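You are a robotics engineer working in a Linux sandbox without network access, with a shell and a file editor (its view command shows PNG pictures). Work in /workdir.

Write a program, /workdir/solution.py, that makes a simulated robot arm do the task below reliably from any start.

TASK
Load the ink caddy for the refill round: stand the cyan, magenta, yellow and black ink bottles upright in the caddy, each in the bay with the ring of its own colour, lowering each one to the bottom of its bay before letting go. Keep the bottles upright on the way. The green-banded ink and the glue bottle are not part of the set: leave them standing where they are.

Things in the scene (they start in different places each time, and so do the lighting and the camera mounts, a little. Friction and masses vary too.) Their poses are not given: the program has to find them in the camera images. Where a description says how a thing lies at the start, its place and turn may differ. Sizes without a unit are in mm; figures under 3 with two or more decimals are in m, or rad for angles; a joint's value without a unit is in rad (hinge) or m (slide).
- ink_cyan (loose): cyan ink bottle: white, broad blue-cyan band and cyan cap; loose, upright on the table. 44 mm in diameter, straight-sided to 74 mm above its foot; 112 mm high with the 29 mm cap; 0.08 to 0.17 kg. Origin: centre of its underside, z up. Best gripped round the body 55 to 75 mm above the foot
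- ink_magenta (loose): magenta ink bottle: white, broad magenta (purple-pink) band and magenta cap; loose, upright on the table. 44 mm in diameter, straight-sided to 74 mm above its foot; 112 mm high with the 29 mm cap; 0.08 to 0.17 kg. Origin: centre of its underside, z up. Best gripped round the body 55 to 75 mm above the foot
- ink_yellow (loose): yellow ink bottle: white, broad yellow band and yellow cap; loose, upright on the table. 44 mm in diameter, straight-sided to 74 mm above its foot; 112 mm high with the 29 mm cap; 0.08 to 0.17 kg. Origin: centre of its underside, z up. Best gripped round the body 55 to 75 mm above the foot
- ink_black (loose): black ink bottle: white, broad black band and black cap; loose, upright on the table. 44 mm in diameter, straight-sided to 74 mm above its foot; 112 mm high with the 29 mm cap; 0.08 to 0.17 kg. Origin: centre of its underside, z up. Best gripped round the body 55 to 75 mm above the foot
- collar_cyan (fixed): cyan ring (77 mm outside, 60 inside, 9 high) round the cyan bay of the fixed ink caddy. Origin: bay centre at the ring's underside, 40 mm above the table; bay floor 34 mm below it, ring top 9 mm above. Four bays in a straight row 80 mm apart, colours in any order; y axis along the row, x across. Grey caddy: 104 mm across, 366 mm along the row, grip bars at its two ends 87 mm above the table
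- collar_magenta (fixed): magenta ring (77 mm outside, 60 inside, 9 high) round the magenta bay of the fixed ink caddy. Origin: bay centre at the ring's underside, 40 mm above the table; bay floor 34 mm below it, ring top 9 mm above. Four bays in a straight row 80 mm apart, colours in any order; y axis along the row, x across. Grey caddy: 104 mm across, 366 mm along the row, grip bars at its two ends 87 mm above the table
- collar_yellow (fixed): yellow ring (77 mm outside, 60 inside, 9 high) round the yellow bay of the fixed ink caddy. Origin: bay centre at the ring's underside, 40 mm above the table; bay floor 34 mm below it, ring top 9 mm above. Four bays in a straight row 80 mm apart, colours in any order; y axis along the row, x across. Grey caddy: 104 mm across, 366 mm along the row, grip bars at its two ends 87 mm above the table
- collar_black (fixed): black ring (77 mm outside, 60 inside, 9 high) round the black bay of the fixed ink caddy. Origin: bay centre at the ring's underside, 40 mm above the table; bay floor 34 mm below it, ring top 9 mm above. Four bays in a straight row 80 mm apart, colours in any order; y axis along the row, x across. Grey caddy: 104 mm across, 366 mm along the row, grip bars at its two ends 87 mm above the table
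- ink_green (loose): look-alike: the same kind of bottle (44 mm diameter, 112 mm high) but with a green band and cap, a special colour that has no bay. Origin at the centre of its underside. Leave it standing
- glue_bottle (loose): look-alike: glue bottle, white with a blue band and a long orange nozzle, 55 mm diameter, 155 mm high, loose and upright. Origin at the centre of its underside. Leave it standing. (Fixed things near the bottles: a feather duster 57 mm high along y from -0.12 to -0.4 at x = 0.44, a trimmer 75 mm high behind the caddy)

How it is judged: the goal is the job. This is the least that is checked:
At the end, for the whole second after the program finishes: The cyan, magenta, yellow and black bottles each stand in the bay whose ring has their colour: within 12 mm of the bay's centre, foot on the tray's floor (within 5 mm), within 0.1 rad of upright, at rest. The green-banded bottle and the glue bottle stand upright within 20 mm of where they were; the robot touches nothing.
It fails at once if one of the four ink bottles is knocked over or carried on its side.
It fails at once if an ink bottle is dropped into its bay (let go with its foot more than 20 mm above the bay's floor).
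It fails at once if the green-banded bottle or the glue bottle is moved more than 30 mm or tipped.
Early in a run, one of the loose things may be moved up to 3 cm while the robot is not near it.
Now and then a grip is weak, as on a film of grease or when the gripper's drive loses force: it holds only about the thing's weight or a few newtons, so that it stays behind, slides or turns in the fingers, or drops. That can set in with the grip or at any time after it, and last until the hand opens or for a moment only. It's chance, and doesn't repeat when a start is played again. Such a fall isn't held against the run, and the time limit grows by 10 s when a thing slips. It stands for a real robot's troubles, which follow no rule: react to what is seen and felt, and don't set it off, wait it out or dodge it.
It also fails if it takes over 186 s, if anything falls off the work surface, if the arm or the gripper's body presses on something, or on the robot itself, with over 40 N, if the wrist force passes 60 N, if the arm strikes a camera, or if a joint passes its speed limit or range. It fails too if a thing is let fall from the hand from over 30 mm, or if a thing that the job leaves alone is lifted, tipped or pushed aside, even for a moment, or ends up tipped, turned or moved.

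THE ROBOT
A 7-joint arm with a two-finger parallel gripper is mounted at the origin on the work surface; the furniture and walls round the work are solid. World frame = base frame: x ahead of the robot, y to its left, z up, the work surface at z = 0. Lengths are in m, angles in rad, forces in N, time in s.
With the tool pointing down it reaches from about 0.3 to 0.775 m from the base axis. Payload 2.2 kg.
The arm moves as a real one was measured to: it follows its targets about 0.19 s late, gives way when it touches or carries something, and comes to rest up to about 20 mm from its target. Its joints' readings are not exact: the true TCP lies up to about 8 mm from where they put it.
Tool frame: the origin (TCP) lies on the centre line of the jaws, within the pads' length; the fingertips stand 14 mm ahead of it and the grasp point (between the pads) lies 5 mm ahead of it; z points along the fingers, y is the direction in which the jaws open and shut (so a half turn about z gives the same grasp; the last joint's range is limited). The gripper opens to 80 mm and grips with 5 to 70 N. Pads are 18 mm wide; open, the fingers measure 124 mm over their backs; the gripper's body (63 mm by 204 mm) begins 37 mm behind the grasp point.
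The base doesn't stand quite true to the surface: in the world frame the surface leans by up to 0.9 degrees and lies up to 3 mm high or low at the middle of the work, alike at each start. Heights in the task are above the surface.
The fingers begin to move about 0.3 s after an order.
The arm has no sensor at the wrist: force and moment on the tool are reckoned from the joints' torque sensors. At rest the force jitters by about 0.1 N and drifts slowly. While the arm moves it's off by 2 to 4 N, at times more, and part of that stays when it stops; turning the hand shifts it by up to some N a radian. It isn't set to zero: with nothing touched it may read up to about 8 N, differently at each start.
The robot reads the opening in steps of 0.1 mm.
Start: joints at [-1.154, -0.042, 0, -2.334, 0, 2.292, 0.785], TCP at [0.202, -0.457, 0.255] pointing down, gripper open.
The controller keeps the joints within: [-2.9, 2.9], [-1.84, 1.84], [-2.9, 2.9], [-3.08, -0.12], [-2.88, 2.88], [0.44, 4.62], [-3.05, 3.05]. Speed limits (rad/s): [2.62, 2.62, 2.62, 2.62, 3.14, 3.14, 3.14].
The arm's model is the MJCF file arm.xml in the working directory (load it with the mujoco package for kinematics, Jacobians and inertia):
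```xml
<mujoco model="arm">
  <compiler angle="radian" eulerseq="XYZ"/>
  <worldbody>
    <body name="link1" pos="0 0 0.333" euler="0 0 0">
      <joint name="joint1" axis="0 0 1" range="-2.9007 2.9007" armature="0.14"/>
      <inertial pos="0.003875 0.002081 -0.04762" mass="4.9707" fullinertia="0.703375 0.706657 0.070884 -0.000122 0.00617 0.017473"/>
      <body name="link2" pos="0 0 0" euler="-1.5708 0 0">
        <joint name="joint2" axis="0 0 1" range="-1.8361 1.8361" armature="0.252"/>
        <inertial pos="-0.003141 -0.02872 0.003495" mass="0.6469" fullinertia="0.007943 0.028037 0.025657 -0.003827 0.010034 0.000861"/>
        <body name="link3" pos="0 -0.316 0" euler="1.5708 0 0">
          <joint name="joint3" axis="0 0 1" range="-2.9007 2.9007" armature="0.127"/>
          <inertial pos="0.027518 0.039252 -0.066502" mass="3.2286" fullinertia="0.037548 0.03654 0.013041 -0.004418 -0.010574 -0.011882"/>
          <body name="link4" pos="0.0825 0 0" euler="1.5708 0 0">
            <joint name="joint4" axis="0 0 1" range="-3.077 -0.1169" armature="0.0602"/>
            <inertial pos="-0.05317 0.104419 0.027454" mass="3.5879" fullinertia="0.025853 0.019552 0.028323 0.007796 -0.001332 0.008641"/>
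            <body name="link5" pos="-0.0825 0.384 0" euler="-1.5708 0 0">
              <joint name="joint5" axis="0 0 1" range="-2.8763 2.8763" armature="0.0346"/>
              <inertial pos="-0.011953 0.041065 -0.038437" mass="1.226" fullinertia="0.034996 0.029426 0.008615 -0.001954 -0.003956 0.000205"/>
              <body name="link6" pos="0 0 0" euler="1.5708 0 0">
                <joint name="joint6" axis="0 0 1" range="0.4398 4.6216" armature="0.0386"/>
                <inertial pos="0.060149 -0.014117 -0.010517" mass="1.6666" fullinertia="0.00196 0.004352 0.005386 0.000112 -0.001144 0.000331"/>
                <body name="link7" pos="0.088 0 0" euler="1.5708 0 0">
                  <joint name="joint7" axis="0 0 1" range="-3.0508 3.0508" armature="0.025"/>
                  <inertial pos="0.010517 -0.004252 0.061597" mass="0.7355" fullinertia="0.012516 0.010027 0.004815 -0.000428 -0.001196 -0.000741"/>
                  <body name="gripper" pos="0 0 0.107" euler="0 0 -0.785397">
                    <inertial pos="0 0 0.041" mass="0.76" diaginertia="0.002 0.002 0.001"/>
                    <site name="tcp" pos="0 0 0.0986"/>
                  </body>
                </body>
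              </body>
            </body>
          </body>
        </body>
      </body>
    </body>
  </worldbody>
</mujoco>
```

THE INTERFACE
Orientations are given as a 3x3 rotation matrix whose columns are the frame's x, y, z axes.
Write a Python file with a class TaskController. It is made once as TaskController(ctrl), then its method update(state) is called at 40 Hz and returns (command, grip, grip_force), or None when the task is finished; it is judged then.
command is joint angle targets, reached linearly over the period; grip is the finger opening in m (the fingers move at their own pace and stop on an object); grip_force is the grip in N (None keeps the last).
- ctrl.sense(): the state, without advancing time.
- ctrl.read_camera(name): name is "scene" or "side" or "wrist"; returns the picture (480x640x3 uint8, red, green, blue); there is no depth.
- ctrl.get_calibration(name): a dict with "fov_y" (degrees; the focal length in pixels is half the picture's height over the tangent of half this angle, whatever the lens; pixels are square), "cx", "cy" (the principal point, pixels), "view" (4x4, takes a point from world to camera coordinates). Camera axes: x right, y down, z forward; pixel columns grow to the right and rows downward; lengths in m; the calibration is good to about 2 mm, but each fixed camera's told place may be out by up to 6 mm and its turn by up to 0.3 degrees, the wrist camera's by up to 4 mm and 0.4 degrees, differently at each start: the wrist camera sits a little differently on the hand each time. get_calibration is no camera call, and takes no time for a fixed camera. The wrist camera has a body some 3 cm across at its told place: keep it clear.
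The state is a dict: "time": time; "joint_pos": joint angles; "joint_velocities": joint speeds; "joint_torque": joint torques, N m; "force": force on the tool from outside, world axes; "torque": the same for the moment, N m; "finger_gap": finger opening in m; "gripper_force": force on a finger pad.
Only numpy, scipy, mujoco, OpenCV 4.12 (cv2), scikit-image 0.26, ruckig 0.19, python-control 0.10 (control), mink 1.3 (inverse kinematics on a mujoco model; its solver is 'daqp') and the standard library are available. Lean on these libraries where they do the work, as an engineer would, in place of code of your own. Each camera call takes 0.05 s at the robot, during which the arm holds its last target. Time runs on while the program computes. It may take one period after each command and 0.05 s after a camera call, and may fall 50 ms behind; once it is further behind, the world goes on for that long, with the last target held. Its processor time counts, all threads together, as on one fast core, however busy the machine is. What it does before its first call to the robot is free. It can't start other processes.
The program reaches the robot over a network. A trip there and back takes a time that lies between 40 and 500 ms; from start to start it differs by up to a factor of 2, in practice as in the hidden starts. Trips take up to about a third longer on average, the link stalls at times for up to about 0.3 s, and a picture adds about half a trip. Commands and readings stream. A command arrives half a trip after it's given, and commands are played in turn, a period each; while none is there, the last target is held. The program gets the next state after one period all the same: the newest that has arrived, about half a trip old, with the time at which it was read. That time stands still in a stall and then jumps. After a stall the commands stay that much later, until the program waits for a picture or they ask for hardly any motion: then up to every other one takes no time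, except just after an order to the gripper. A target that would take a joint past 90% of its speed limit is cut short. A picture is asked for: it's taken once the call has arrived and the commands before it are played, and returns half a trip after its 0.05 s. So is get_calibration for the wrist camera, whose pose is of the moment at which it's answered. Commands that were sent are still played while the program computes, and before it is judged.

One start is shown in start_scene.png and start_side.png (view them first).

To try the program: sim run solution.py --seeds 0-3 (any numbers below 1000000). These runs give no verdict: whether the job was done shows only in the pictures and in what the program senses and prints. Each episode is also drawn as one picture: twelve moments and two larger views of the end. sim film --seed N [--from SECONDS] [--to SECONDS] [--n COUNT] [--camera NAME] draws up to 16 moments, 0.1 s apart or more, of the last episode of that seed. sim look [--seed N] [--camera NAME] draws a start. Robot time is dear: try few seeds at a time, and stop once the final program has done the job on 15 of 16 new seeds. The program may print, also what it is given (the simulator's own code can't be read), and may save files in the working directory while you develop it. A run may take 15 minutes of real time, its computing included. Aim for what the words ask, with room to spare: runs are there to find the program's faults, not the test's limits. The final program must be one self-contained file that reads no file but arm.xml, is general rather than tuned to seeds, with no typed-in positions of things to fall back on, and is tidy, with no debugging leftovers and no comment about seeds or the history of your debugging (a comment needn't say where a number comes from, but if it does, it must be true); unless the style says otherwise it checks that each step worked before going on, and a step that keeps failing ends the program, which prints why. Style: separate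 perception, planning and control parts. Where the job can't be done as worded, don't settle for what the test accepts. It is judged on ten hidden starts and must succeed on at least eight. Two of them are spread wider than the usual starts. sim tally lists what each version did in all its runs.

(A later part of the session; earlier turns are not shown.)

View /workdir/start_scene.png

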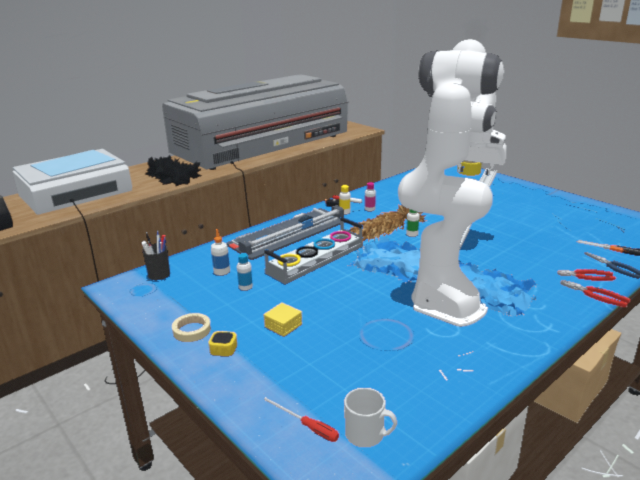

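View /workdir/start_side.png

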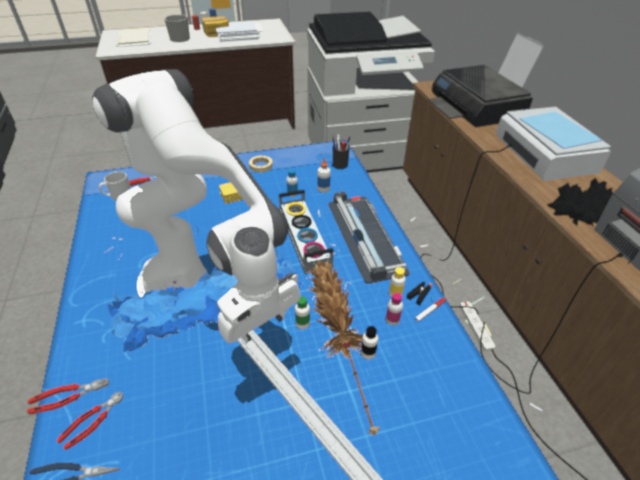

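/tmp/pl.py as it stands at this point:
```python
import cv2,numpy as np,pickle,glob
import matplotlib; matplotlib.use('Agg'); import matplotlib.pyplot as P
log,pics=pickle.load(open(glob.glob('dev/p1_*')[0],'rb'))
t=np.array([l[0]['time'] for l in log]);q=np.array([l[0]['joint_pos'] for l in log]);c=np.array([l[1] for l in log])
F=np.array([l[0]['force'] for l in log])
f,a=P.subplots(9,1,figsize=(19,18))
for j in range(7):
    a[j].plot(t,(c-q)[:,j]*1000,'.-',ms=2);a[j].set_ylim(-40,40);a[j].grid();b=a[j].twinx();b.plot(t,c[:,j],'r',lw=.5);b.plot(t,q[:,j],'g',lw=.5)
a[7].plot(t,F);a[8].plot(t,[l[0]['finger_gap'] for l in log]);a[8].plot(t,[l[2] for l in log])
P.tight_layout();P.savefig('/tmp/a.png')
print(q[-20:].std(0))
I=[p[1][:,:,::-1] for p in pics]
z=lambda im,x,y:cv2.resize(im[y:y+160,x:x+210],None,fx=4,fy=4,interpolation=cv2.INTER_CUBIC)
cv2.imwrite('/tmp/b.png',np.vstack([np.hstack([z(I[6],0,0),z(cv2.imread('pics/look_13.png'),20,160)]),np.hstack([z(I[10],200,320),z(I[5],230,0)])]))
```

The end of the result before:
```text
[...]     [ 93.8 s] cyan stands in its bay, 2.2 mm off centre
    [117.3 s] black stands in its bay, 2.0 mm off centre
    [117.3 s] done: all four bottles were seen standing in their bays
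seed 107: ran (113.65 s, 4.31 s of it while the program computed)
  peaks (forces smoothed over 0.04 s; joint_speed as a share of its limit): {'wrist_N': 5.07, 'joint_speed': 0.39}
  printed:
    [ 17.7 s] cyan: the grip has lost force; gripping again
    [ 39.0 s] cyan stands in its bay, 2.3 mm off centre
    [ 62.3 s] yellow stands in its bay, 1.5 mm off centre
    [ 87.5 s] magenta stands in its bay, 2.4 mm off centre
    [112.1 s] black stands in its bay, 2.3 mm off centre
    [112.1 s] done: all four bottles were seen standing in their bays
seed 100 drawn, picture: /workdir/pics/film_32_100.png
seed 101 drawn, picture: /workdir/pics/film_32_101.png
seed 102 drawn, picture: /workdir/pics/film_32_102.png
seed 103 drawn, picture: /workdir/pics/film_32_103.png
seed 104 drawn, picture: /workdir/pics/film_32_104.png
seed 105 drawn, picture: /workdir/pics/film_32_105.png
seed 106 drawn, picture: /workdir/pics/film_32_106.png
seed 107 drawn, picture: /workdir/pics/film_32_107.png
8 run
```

```bash
cd /workdir; sim run solution.py --seeds 108-115 | grep -v drawn; python3 - <<'E'
import cv2,glob,numpy as np
for f,S in (('/tmp/a.png',range(100,108)),('/tmp/b.png',range(108,116))):
    T=[]
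    for s in S:
        im=cv2.imread(glob.glob(f'pics/film_*_{s}.png')[0])
        a=cv2.resize(im[75:155,70:230],(380,190),interpolation=cv2.INTER_CUBIC);b=cv2.resize(im[525:605,970:1130],(380,190),interpolation=cv2.INTER_CUBIC)
        t=np.hstack([np.vstack([a,b]),cv2.resize(im[745:1125,130:470],(300,380)),cv2.resize(im[800:1040,840:1030],(300,380),interpolation=cv2.INTER_CUBIC)]);cv2.putText(t,str(s),(5,22),0,.8,(0,255,255),2);T.append(t)
    cv2.imwrite(f,np.vstack([np.hstack(T[i:i+2]) for i in range(0,8,2)]))
E
```

View /tmp/a.png

View /tmp/b.png

```text
seed 108: ran (107.32 s, 6.35 s of it while the program computed)
  peaks (forces smoothed over 0.04 s; joint_speed as a share of its limit): {'wrist_N': 5.0, 'joint_speed': 0.39}
  printed:
    [ 39.6 s] yellow stands in its bay, 3.8 mm off centre
    [ 61.4 s] black stands in its bay, 2.4 mm off centre
    [ 82.7 s] magenta stands in its bay, 2.7 mm off centre
    [105.8 s] cyan stands in its bay, 2.8 mm off centre
    [105.8 s] done: all four bottles were seen standing in their bays
seed 109: ran (117.71 s, 4.15 s of it while the program computed)
  peaks (forces smoothed over 0.04 s; joint_speed as a share of its limit): {'wrist_N': 4.86, 'joint_speed': 0.41}
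  printed:
    [ 18.1 s] magenta: the grip has lost force; gripping again
    [ 40.7 s] magenta stands in its bay, 3.3 mm off centre
    [ 66.8 s] cyan stands in its bay, 3.2 mm off centre
    [ 91.4 s] yellow stands in its bay, 2.2 mm off centre
    [116.1 s] black stands in its bay, 3.2 mm off centre
    [116.1 s] done: all four bottles were seen standing in their bays
seed 110: ran (103.92 s, 4.14 s of it while the program computed)
  peaks (forces smoothed over 0.04 s; joint_speed as a share of its limit): {'wrist_N': 6.26, 'joint_speed': 0.39}
  printed:
    [ 31.1 s] yellow stands in its bay, 4.0 mm off centre
    [ 54.8 s] magenta stands in its bay, 2.9 mm off centre
    [ 77.8 s] cyan stands in its bay, 2.4 mm off centre
    [102.4 s] black stands in its bay, 2.8 mm off centre
    [102.4 s] done: all four bottles were seen standing in their bays
seed 111: ran (114.04 s, 6.21 s of it while the program computed)
  peaks (forces smoothed over 0.04 s; joint_speed as a share of its limit): {'wrist_N': 6.69, 'joint_speed': 0.56}
  printed:
    [ 42.4 s] cyan stands in its bay, 3.5 mm off centre
    [ 64.3 s] magenta stands in its bay, 3.1 mm off centre
    [ 89.3 s] yellow stands in its bay, 4.4 mm off centre
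    [112.5 s] black stands in its bay, 2.4 mm off centre
    [112.5 s] done: all four bottles were seen standing in their bays
seed 112: ran (101.87 s, 4.27 s of it while the program computed)
  peaks (forces smoothed over 0.04 s; joint_speed as a share of its limit): {'wrist_N': 4.85, 'joint_speed': 0.51}
  printed:
    [ 33.0 s] black stands in its bay, 3.1 mm off centre
    [ 54.9 s] cyan stands in its bay, 2.6 mm off centre
    [ 77.4 s] yellow stands in its bay, 2.0 mm off centre
    [100.4 s] magenta stands in its bay, 2.1 mm off centre
    [100.4 s] done: all four bottles were seen standing in their bays
seed 113: ran (106.2 s, 6.22 s of it while the program computed)
  peaks (forces smoothed over 0.04 s; joint_speed as a share of its limit): {'wrist_N': 5.64, 'joint_speed': 0.4}
  printed:
    [ 14.8 s] not seen in the work area: glue
    [ 41.1 s] black stands in its bay, 3.8 mm off centre
    [ 62.9 s] yellow stands in its bay, 3.6 mm off centre
    [ 83.3 s] magenta stands in its bay, 2.8 mm off centre
    [104.7 s] cyan stands in its bay, 2.6 mm off centre
    [104.7 s] done: all four bottles were seen standing in their bays
seed 114: ran (112.03 s, 6.0 s of it while the program computed)
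  peaks (forces smoothed over 0.04 s; joint_speed as a share of its limit): {'wrist_N': 6.6, 'joint_speed': 0.52}
  printed:
    [ 39.8 s] yellow stands in its bay, 4.4 mm off centre
    [ 60.6 s] cyan stands in its bay, 2.6 mm off centre
    [ 83.3 s] magenta stands in its bay, 2.7 mm off centre
    [ 91.0 s] black: the grip has lost force; gripping again
    [110.5 s] black stands in its bay, 3.5 mm off centre
    [110.5 s] done: all four bottles were seen standing in their bays
seed 115: ran (117.54 s, 6.24 s of it while the program computed)
  peaks (forces smoothed over 0.04 s; joint_speed as a share of its limit): {'wrist_N': 6.92, 'joint_speed': 0.49}
  printed:
    [ 40.9 s] magenta stands in its bay, 3.1 mm off centre
    [ 50.6 s] yellow: the bottle slid 3 mm in the fingers; gripping again
    [ 71.2 s] yellow stands in its bay, 1.9 mm off centre
    [ 94.6 s] black stands in its bay, 3.2 mm off centre
    [115.9 s] cyan stands in its bay, 3.0 mm off centre
    [115.9 s] done: all four bottles were seen standing in their bays
8 run
```

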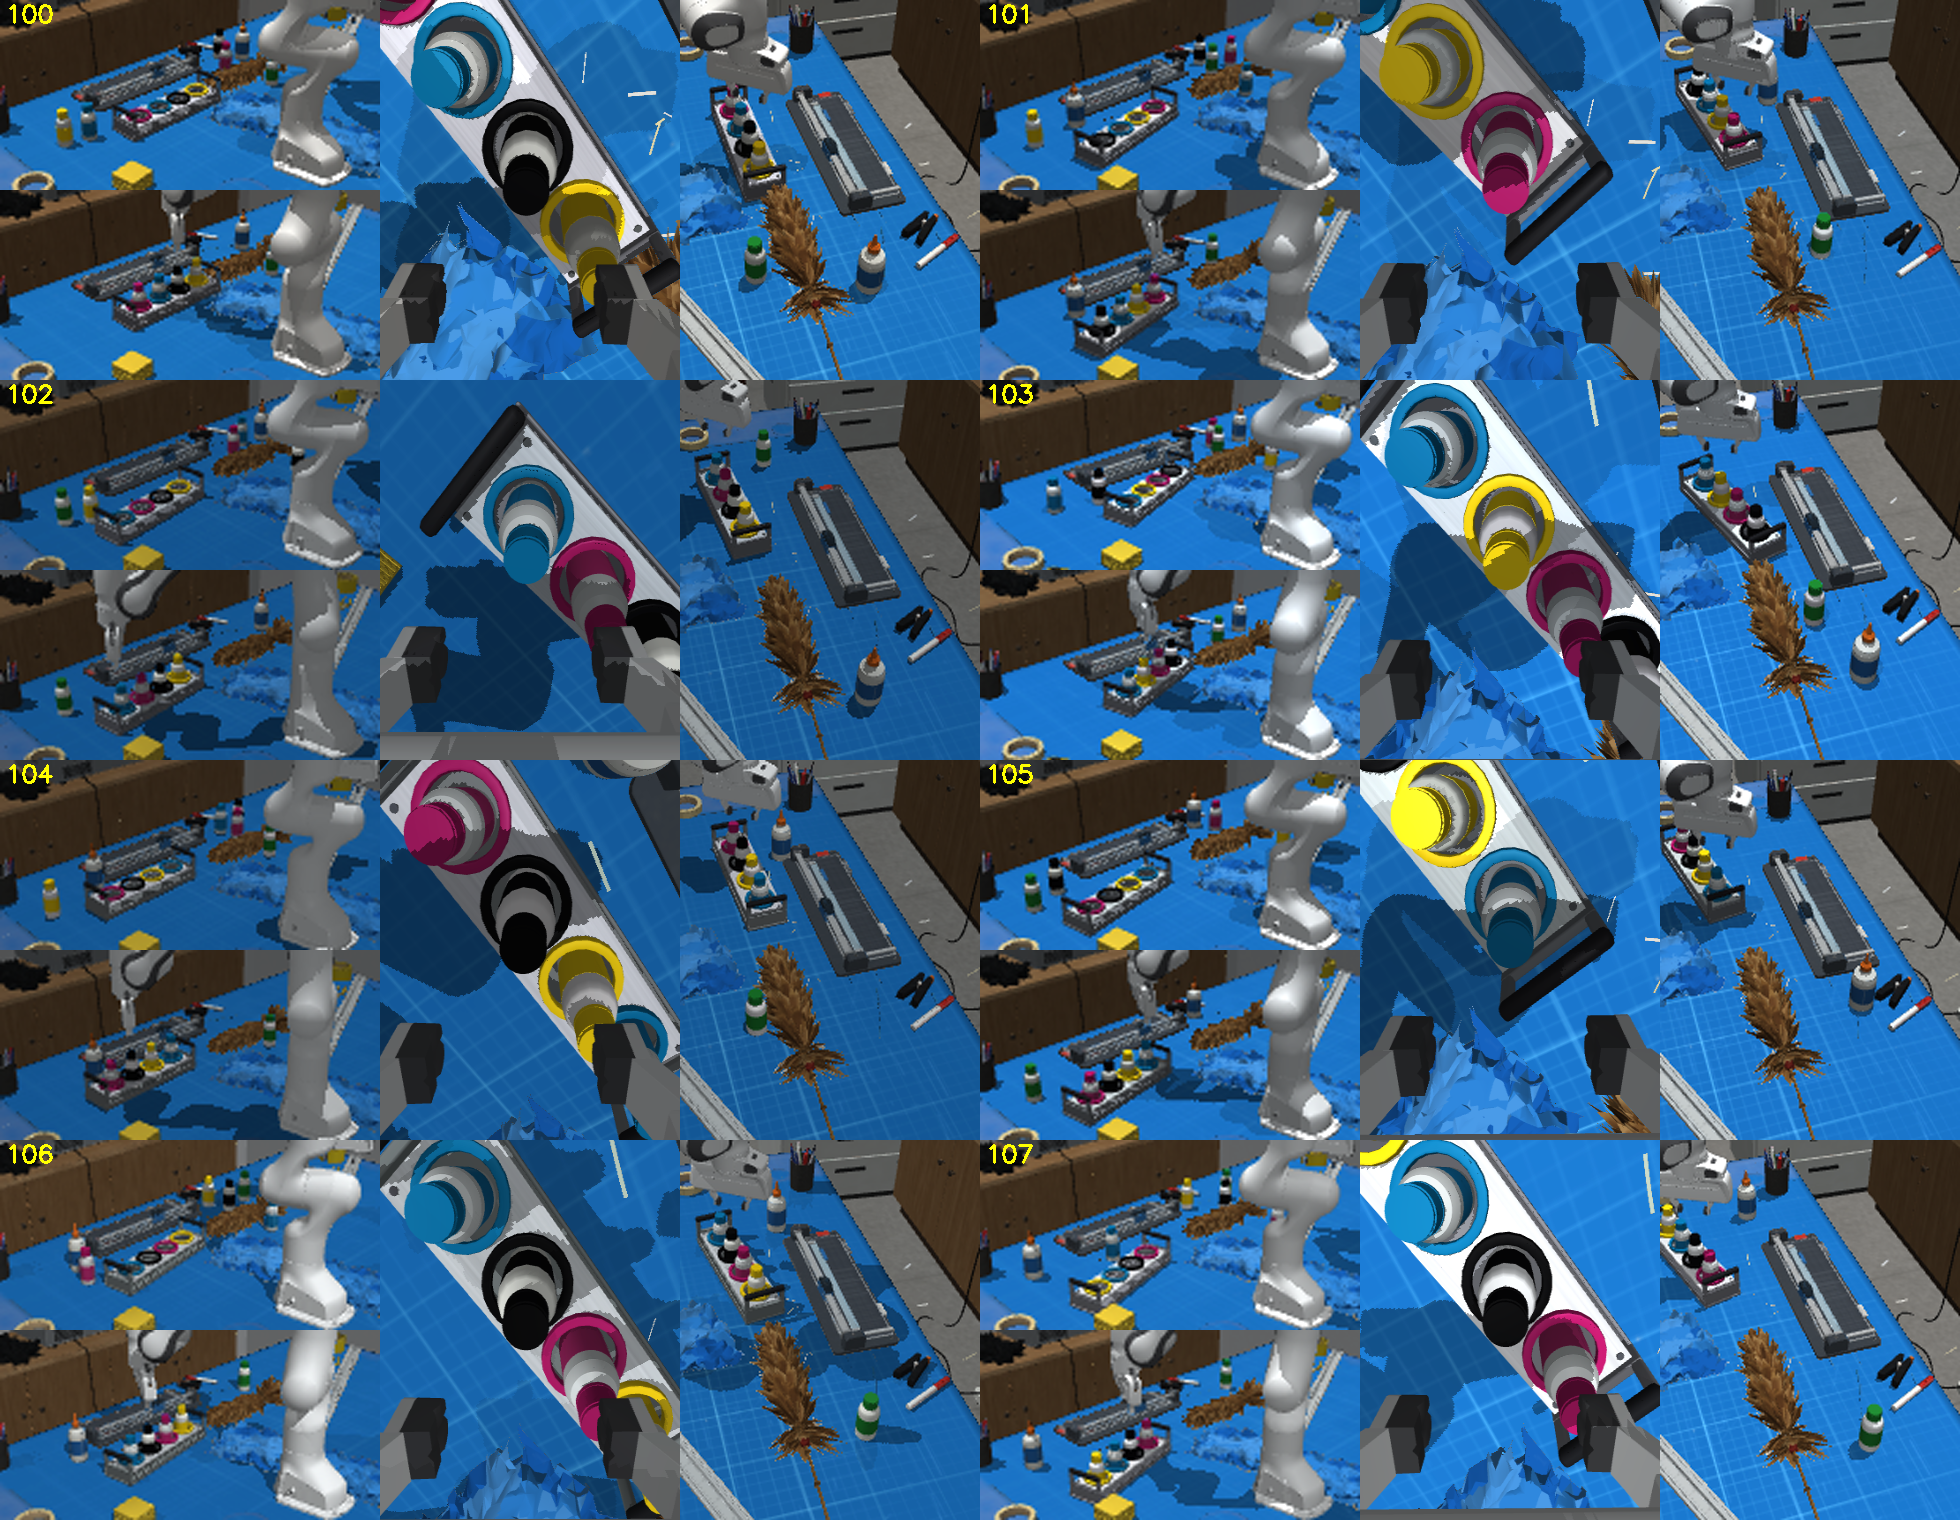

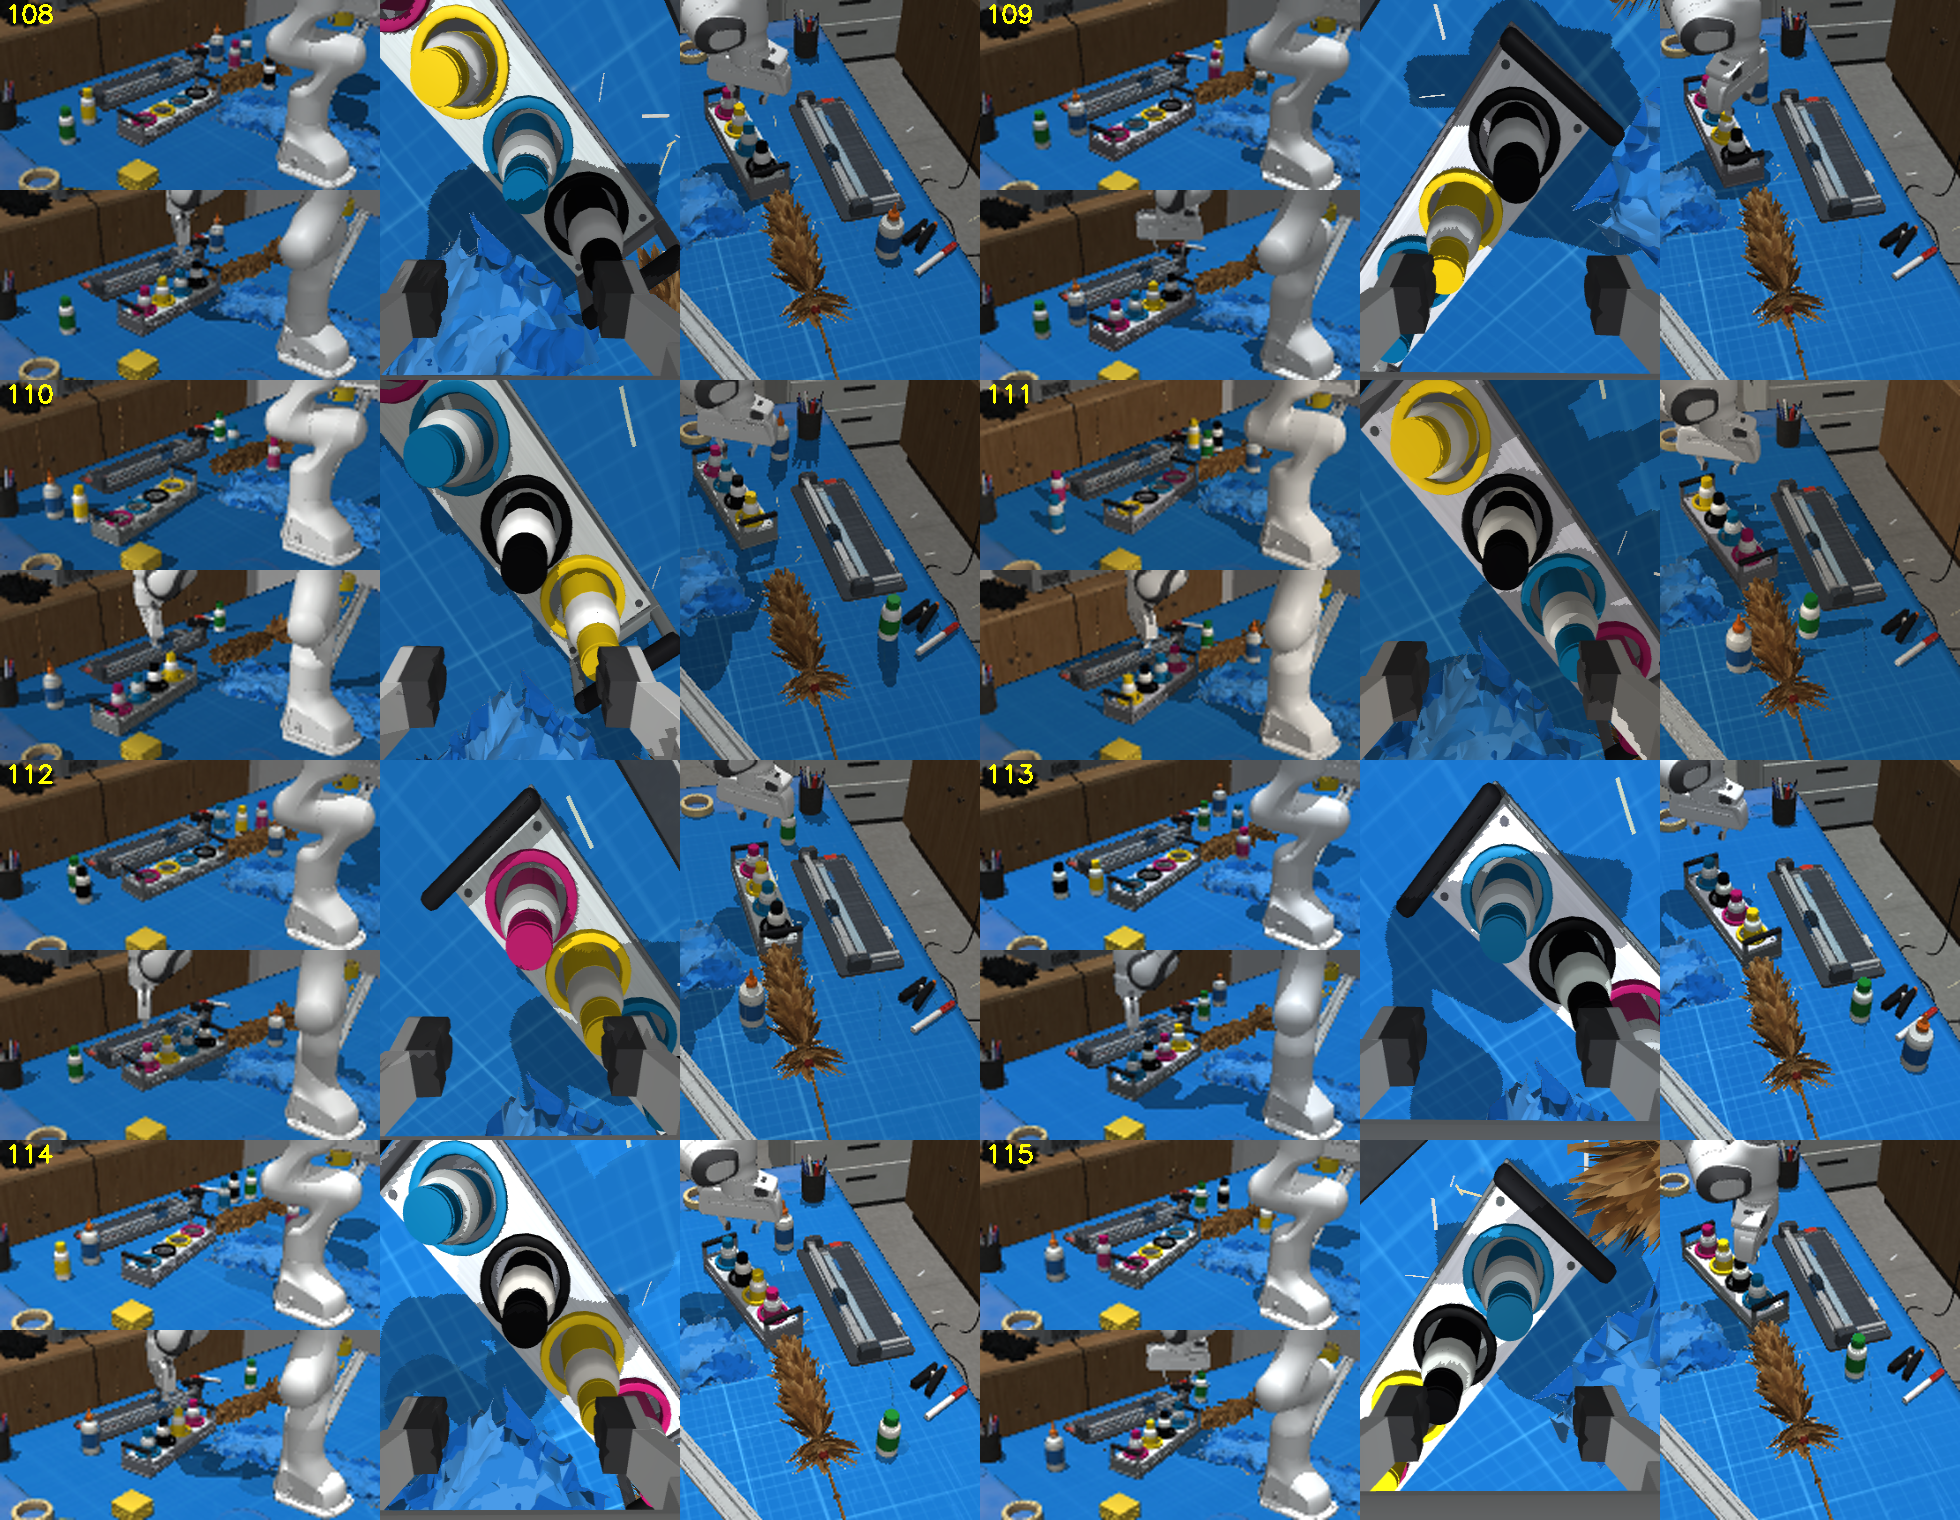

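```bash
cd /workdir; sim tally | tail -8; for s in 113 108 114 111; do sim film --seed $s --from 2.2 --to 6.6 --n 3 --camera wrist; done | tee /tmp/o; python3 - <<'E'
import re,cv2,numpy as np
I=[cv2.imread(f) for f in re.findall(r'/workdir\S+png',open('/tmp/o').read())];print(I[0].shape);cv2.imwrite('/tmp/a.png',np.vstack(I))
E
grep -nE "seed|pickle|open\(|dev/" solution.py; wc -l solution.py
```

View /tmp/a.png

```text
version 1, dev/probe1.py: 1 runs, on seeds 1; peak wrist force 2 N, highest fall 0 mm, largest shift of a thing to be left alone 0 mm
version 2, dev/probe2.py: 1 runs, on seeds 1; peak wrist force 3 N, highest fall 0 mm, largest shift of a thing to be left alone 0 mm
version 3, dev/base2.py: 4 runs, on seeds 0,2,4-5; peak wrist force 3 N, highest fall 0 mm, largest shift of a thing to be left alone 0 mm
version 4, dev/logged.py: 1 runs, on seeds 2; peak wrist force 5 N, highest fall 0 mm, largest shift of a thing to be left alone 0 mm
version 5, dev/logged.py: 12 runs, on seeds 4-15; peak wrist force 7 N, highest fall 0 mm, largest shift of a thing to be left alone 0 mm
version 6, dev/logged.py: 3 runs, on seeds 9,14-15; peak wrist force 6 N, highest fall 0 mm, largest shift of a thing to be left alone 0 mm
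version 7, dev/inject.py: 2 runs, on seeds 0,3; peak wrist force 5 N, highest fall 2 mm, largest shift of a thing to be left alone 0 mm
version 8, solution.py as it stands: 16 runs, on seeds 100-115; peak wrist force 7 N, highest fall 0 mm, largest shift of a thing to be left alone 0 mm
picture: /workdir/pics/part_0_113.png
picture: /workdir/pics/part_1_108.png
picture: /workdir/pics/part_2_114.png
picture: /workdir/pics/part_3_111.png
(900, 1200, 3)
1021 solution.py
```

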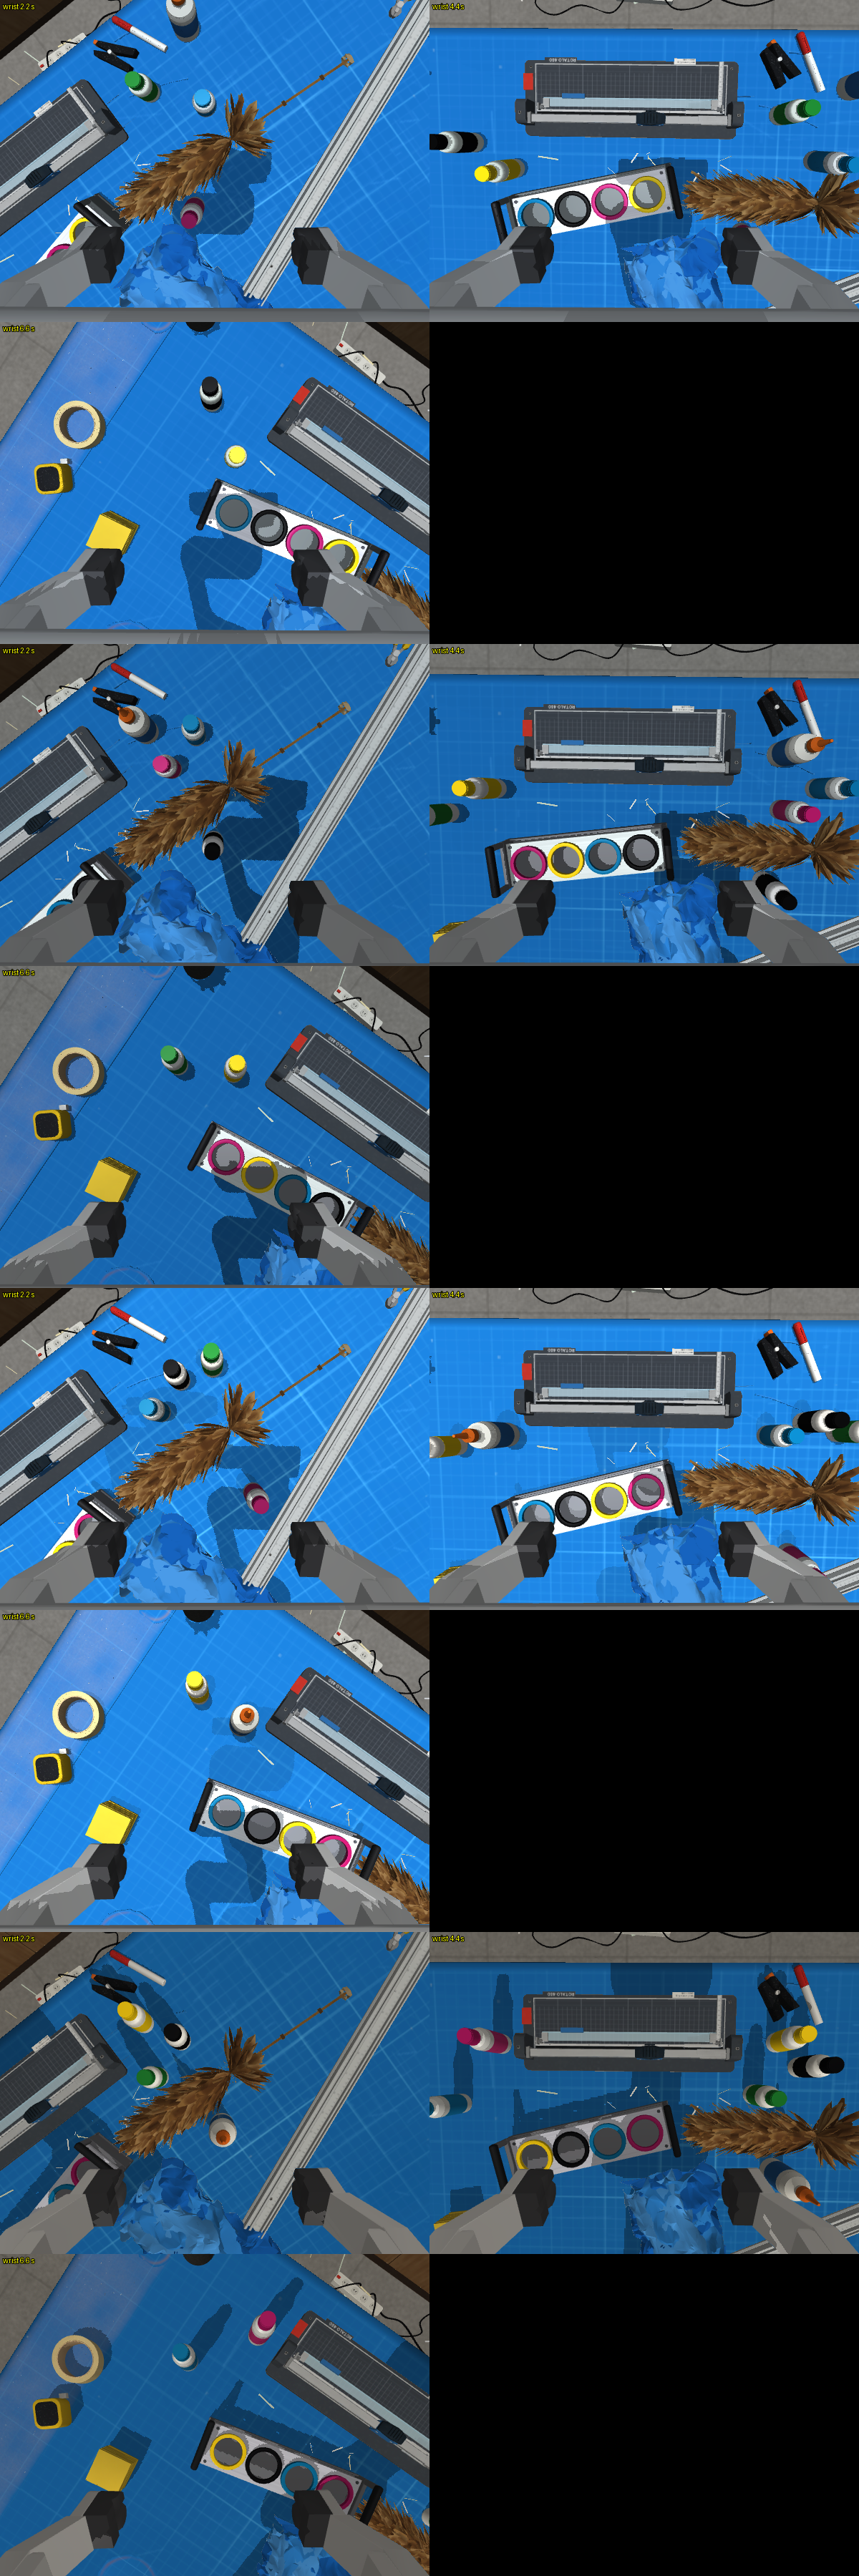

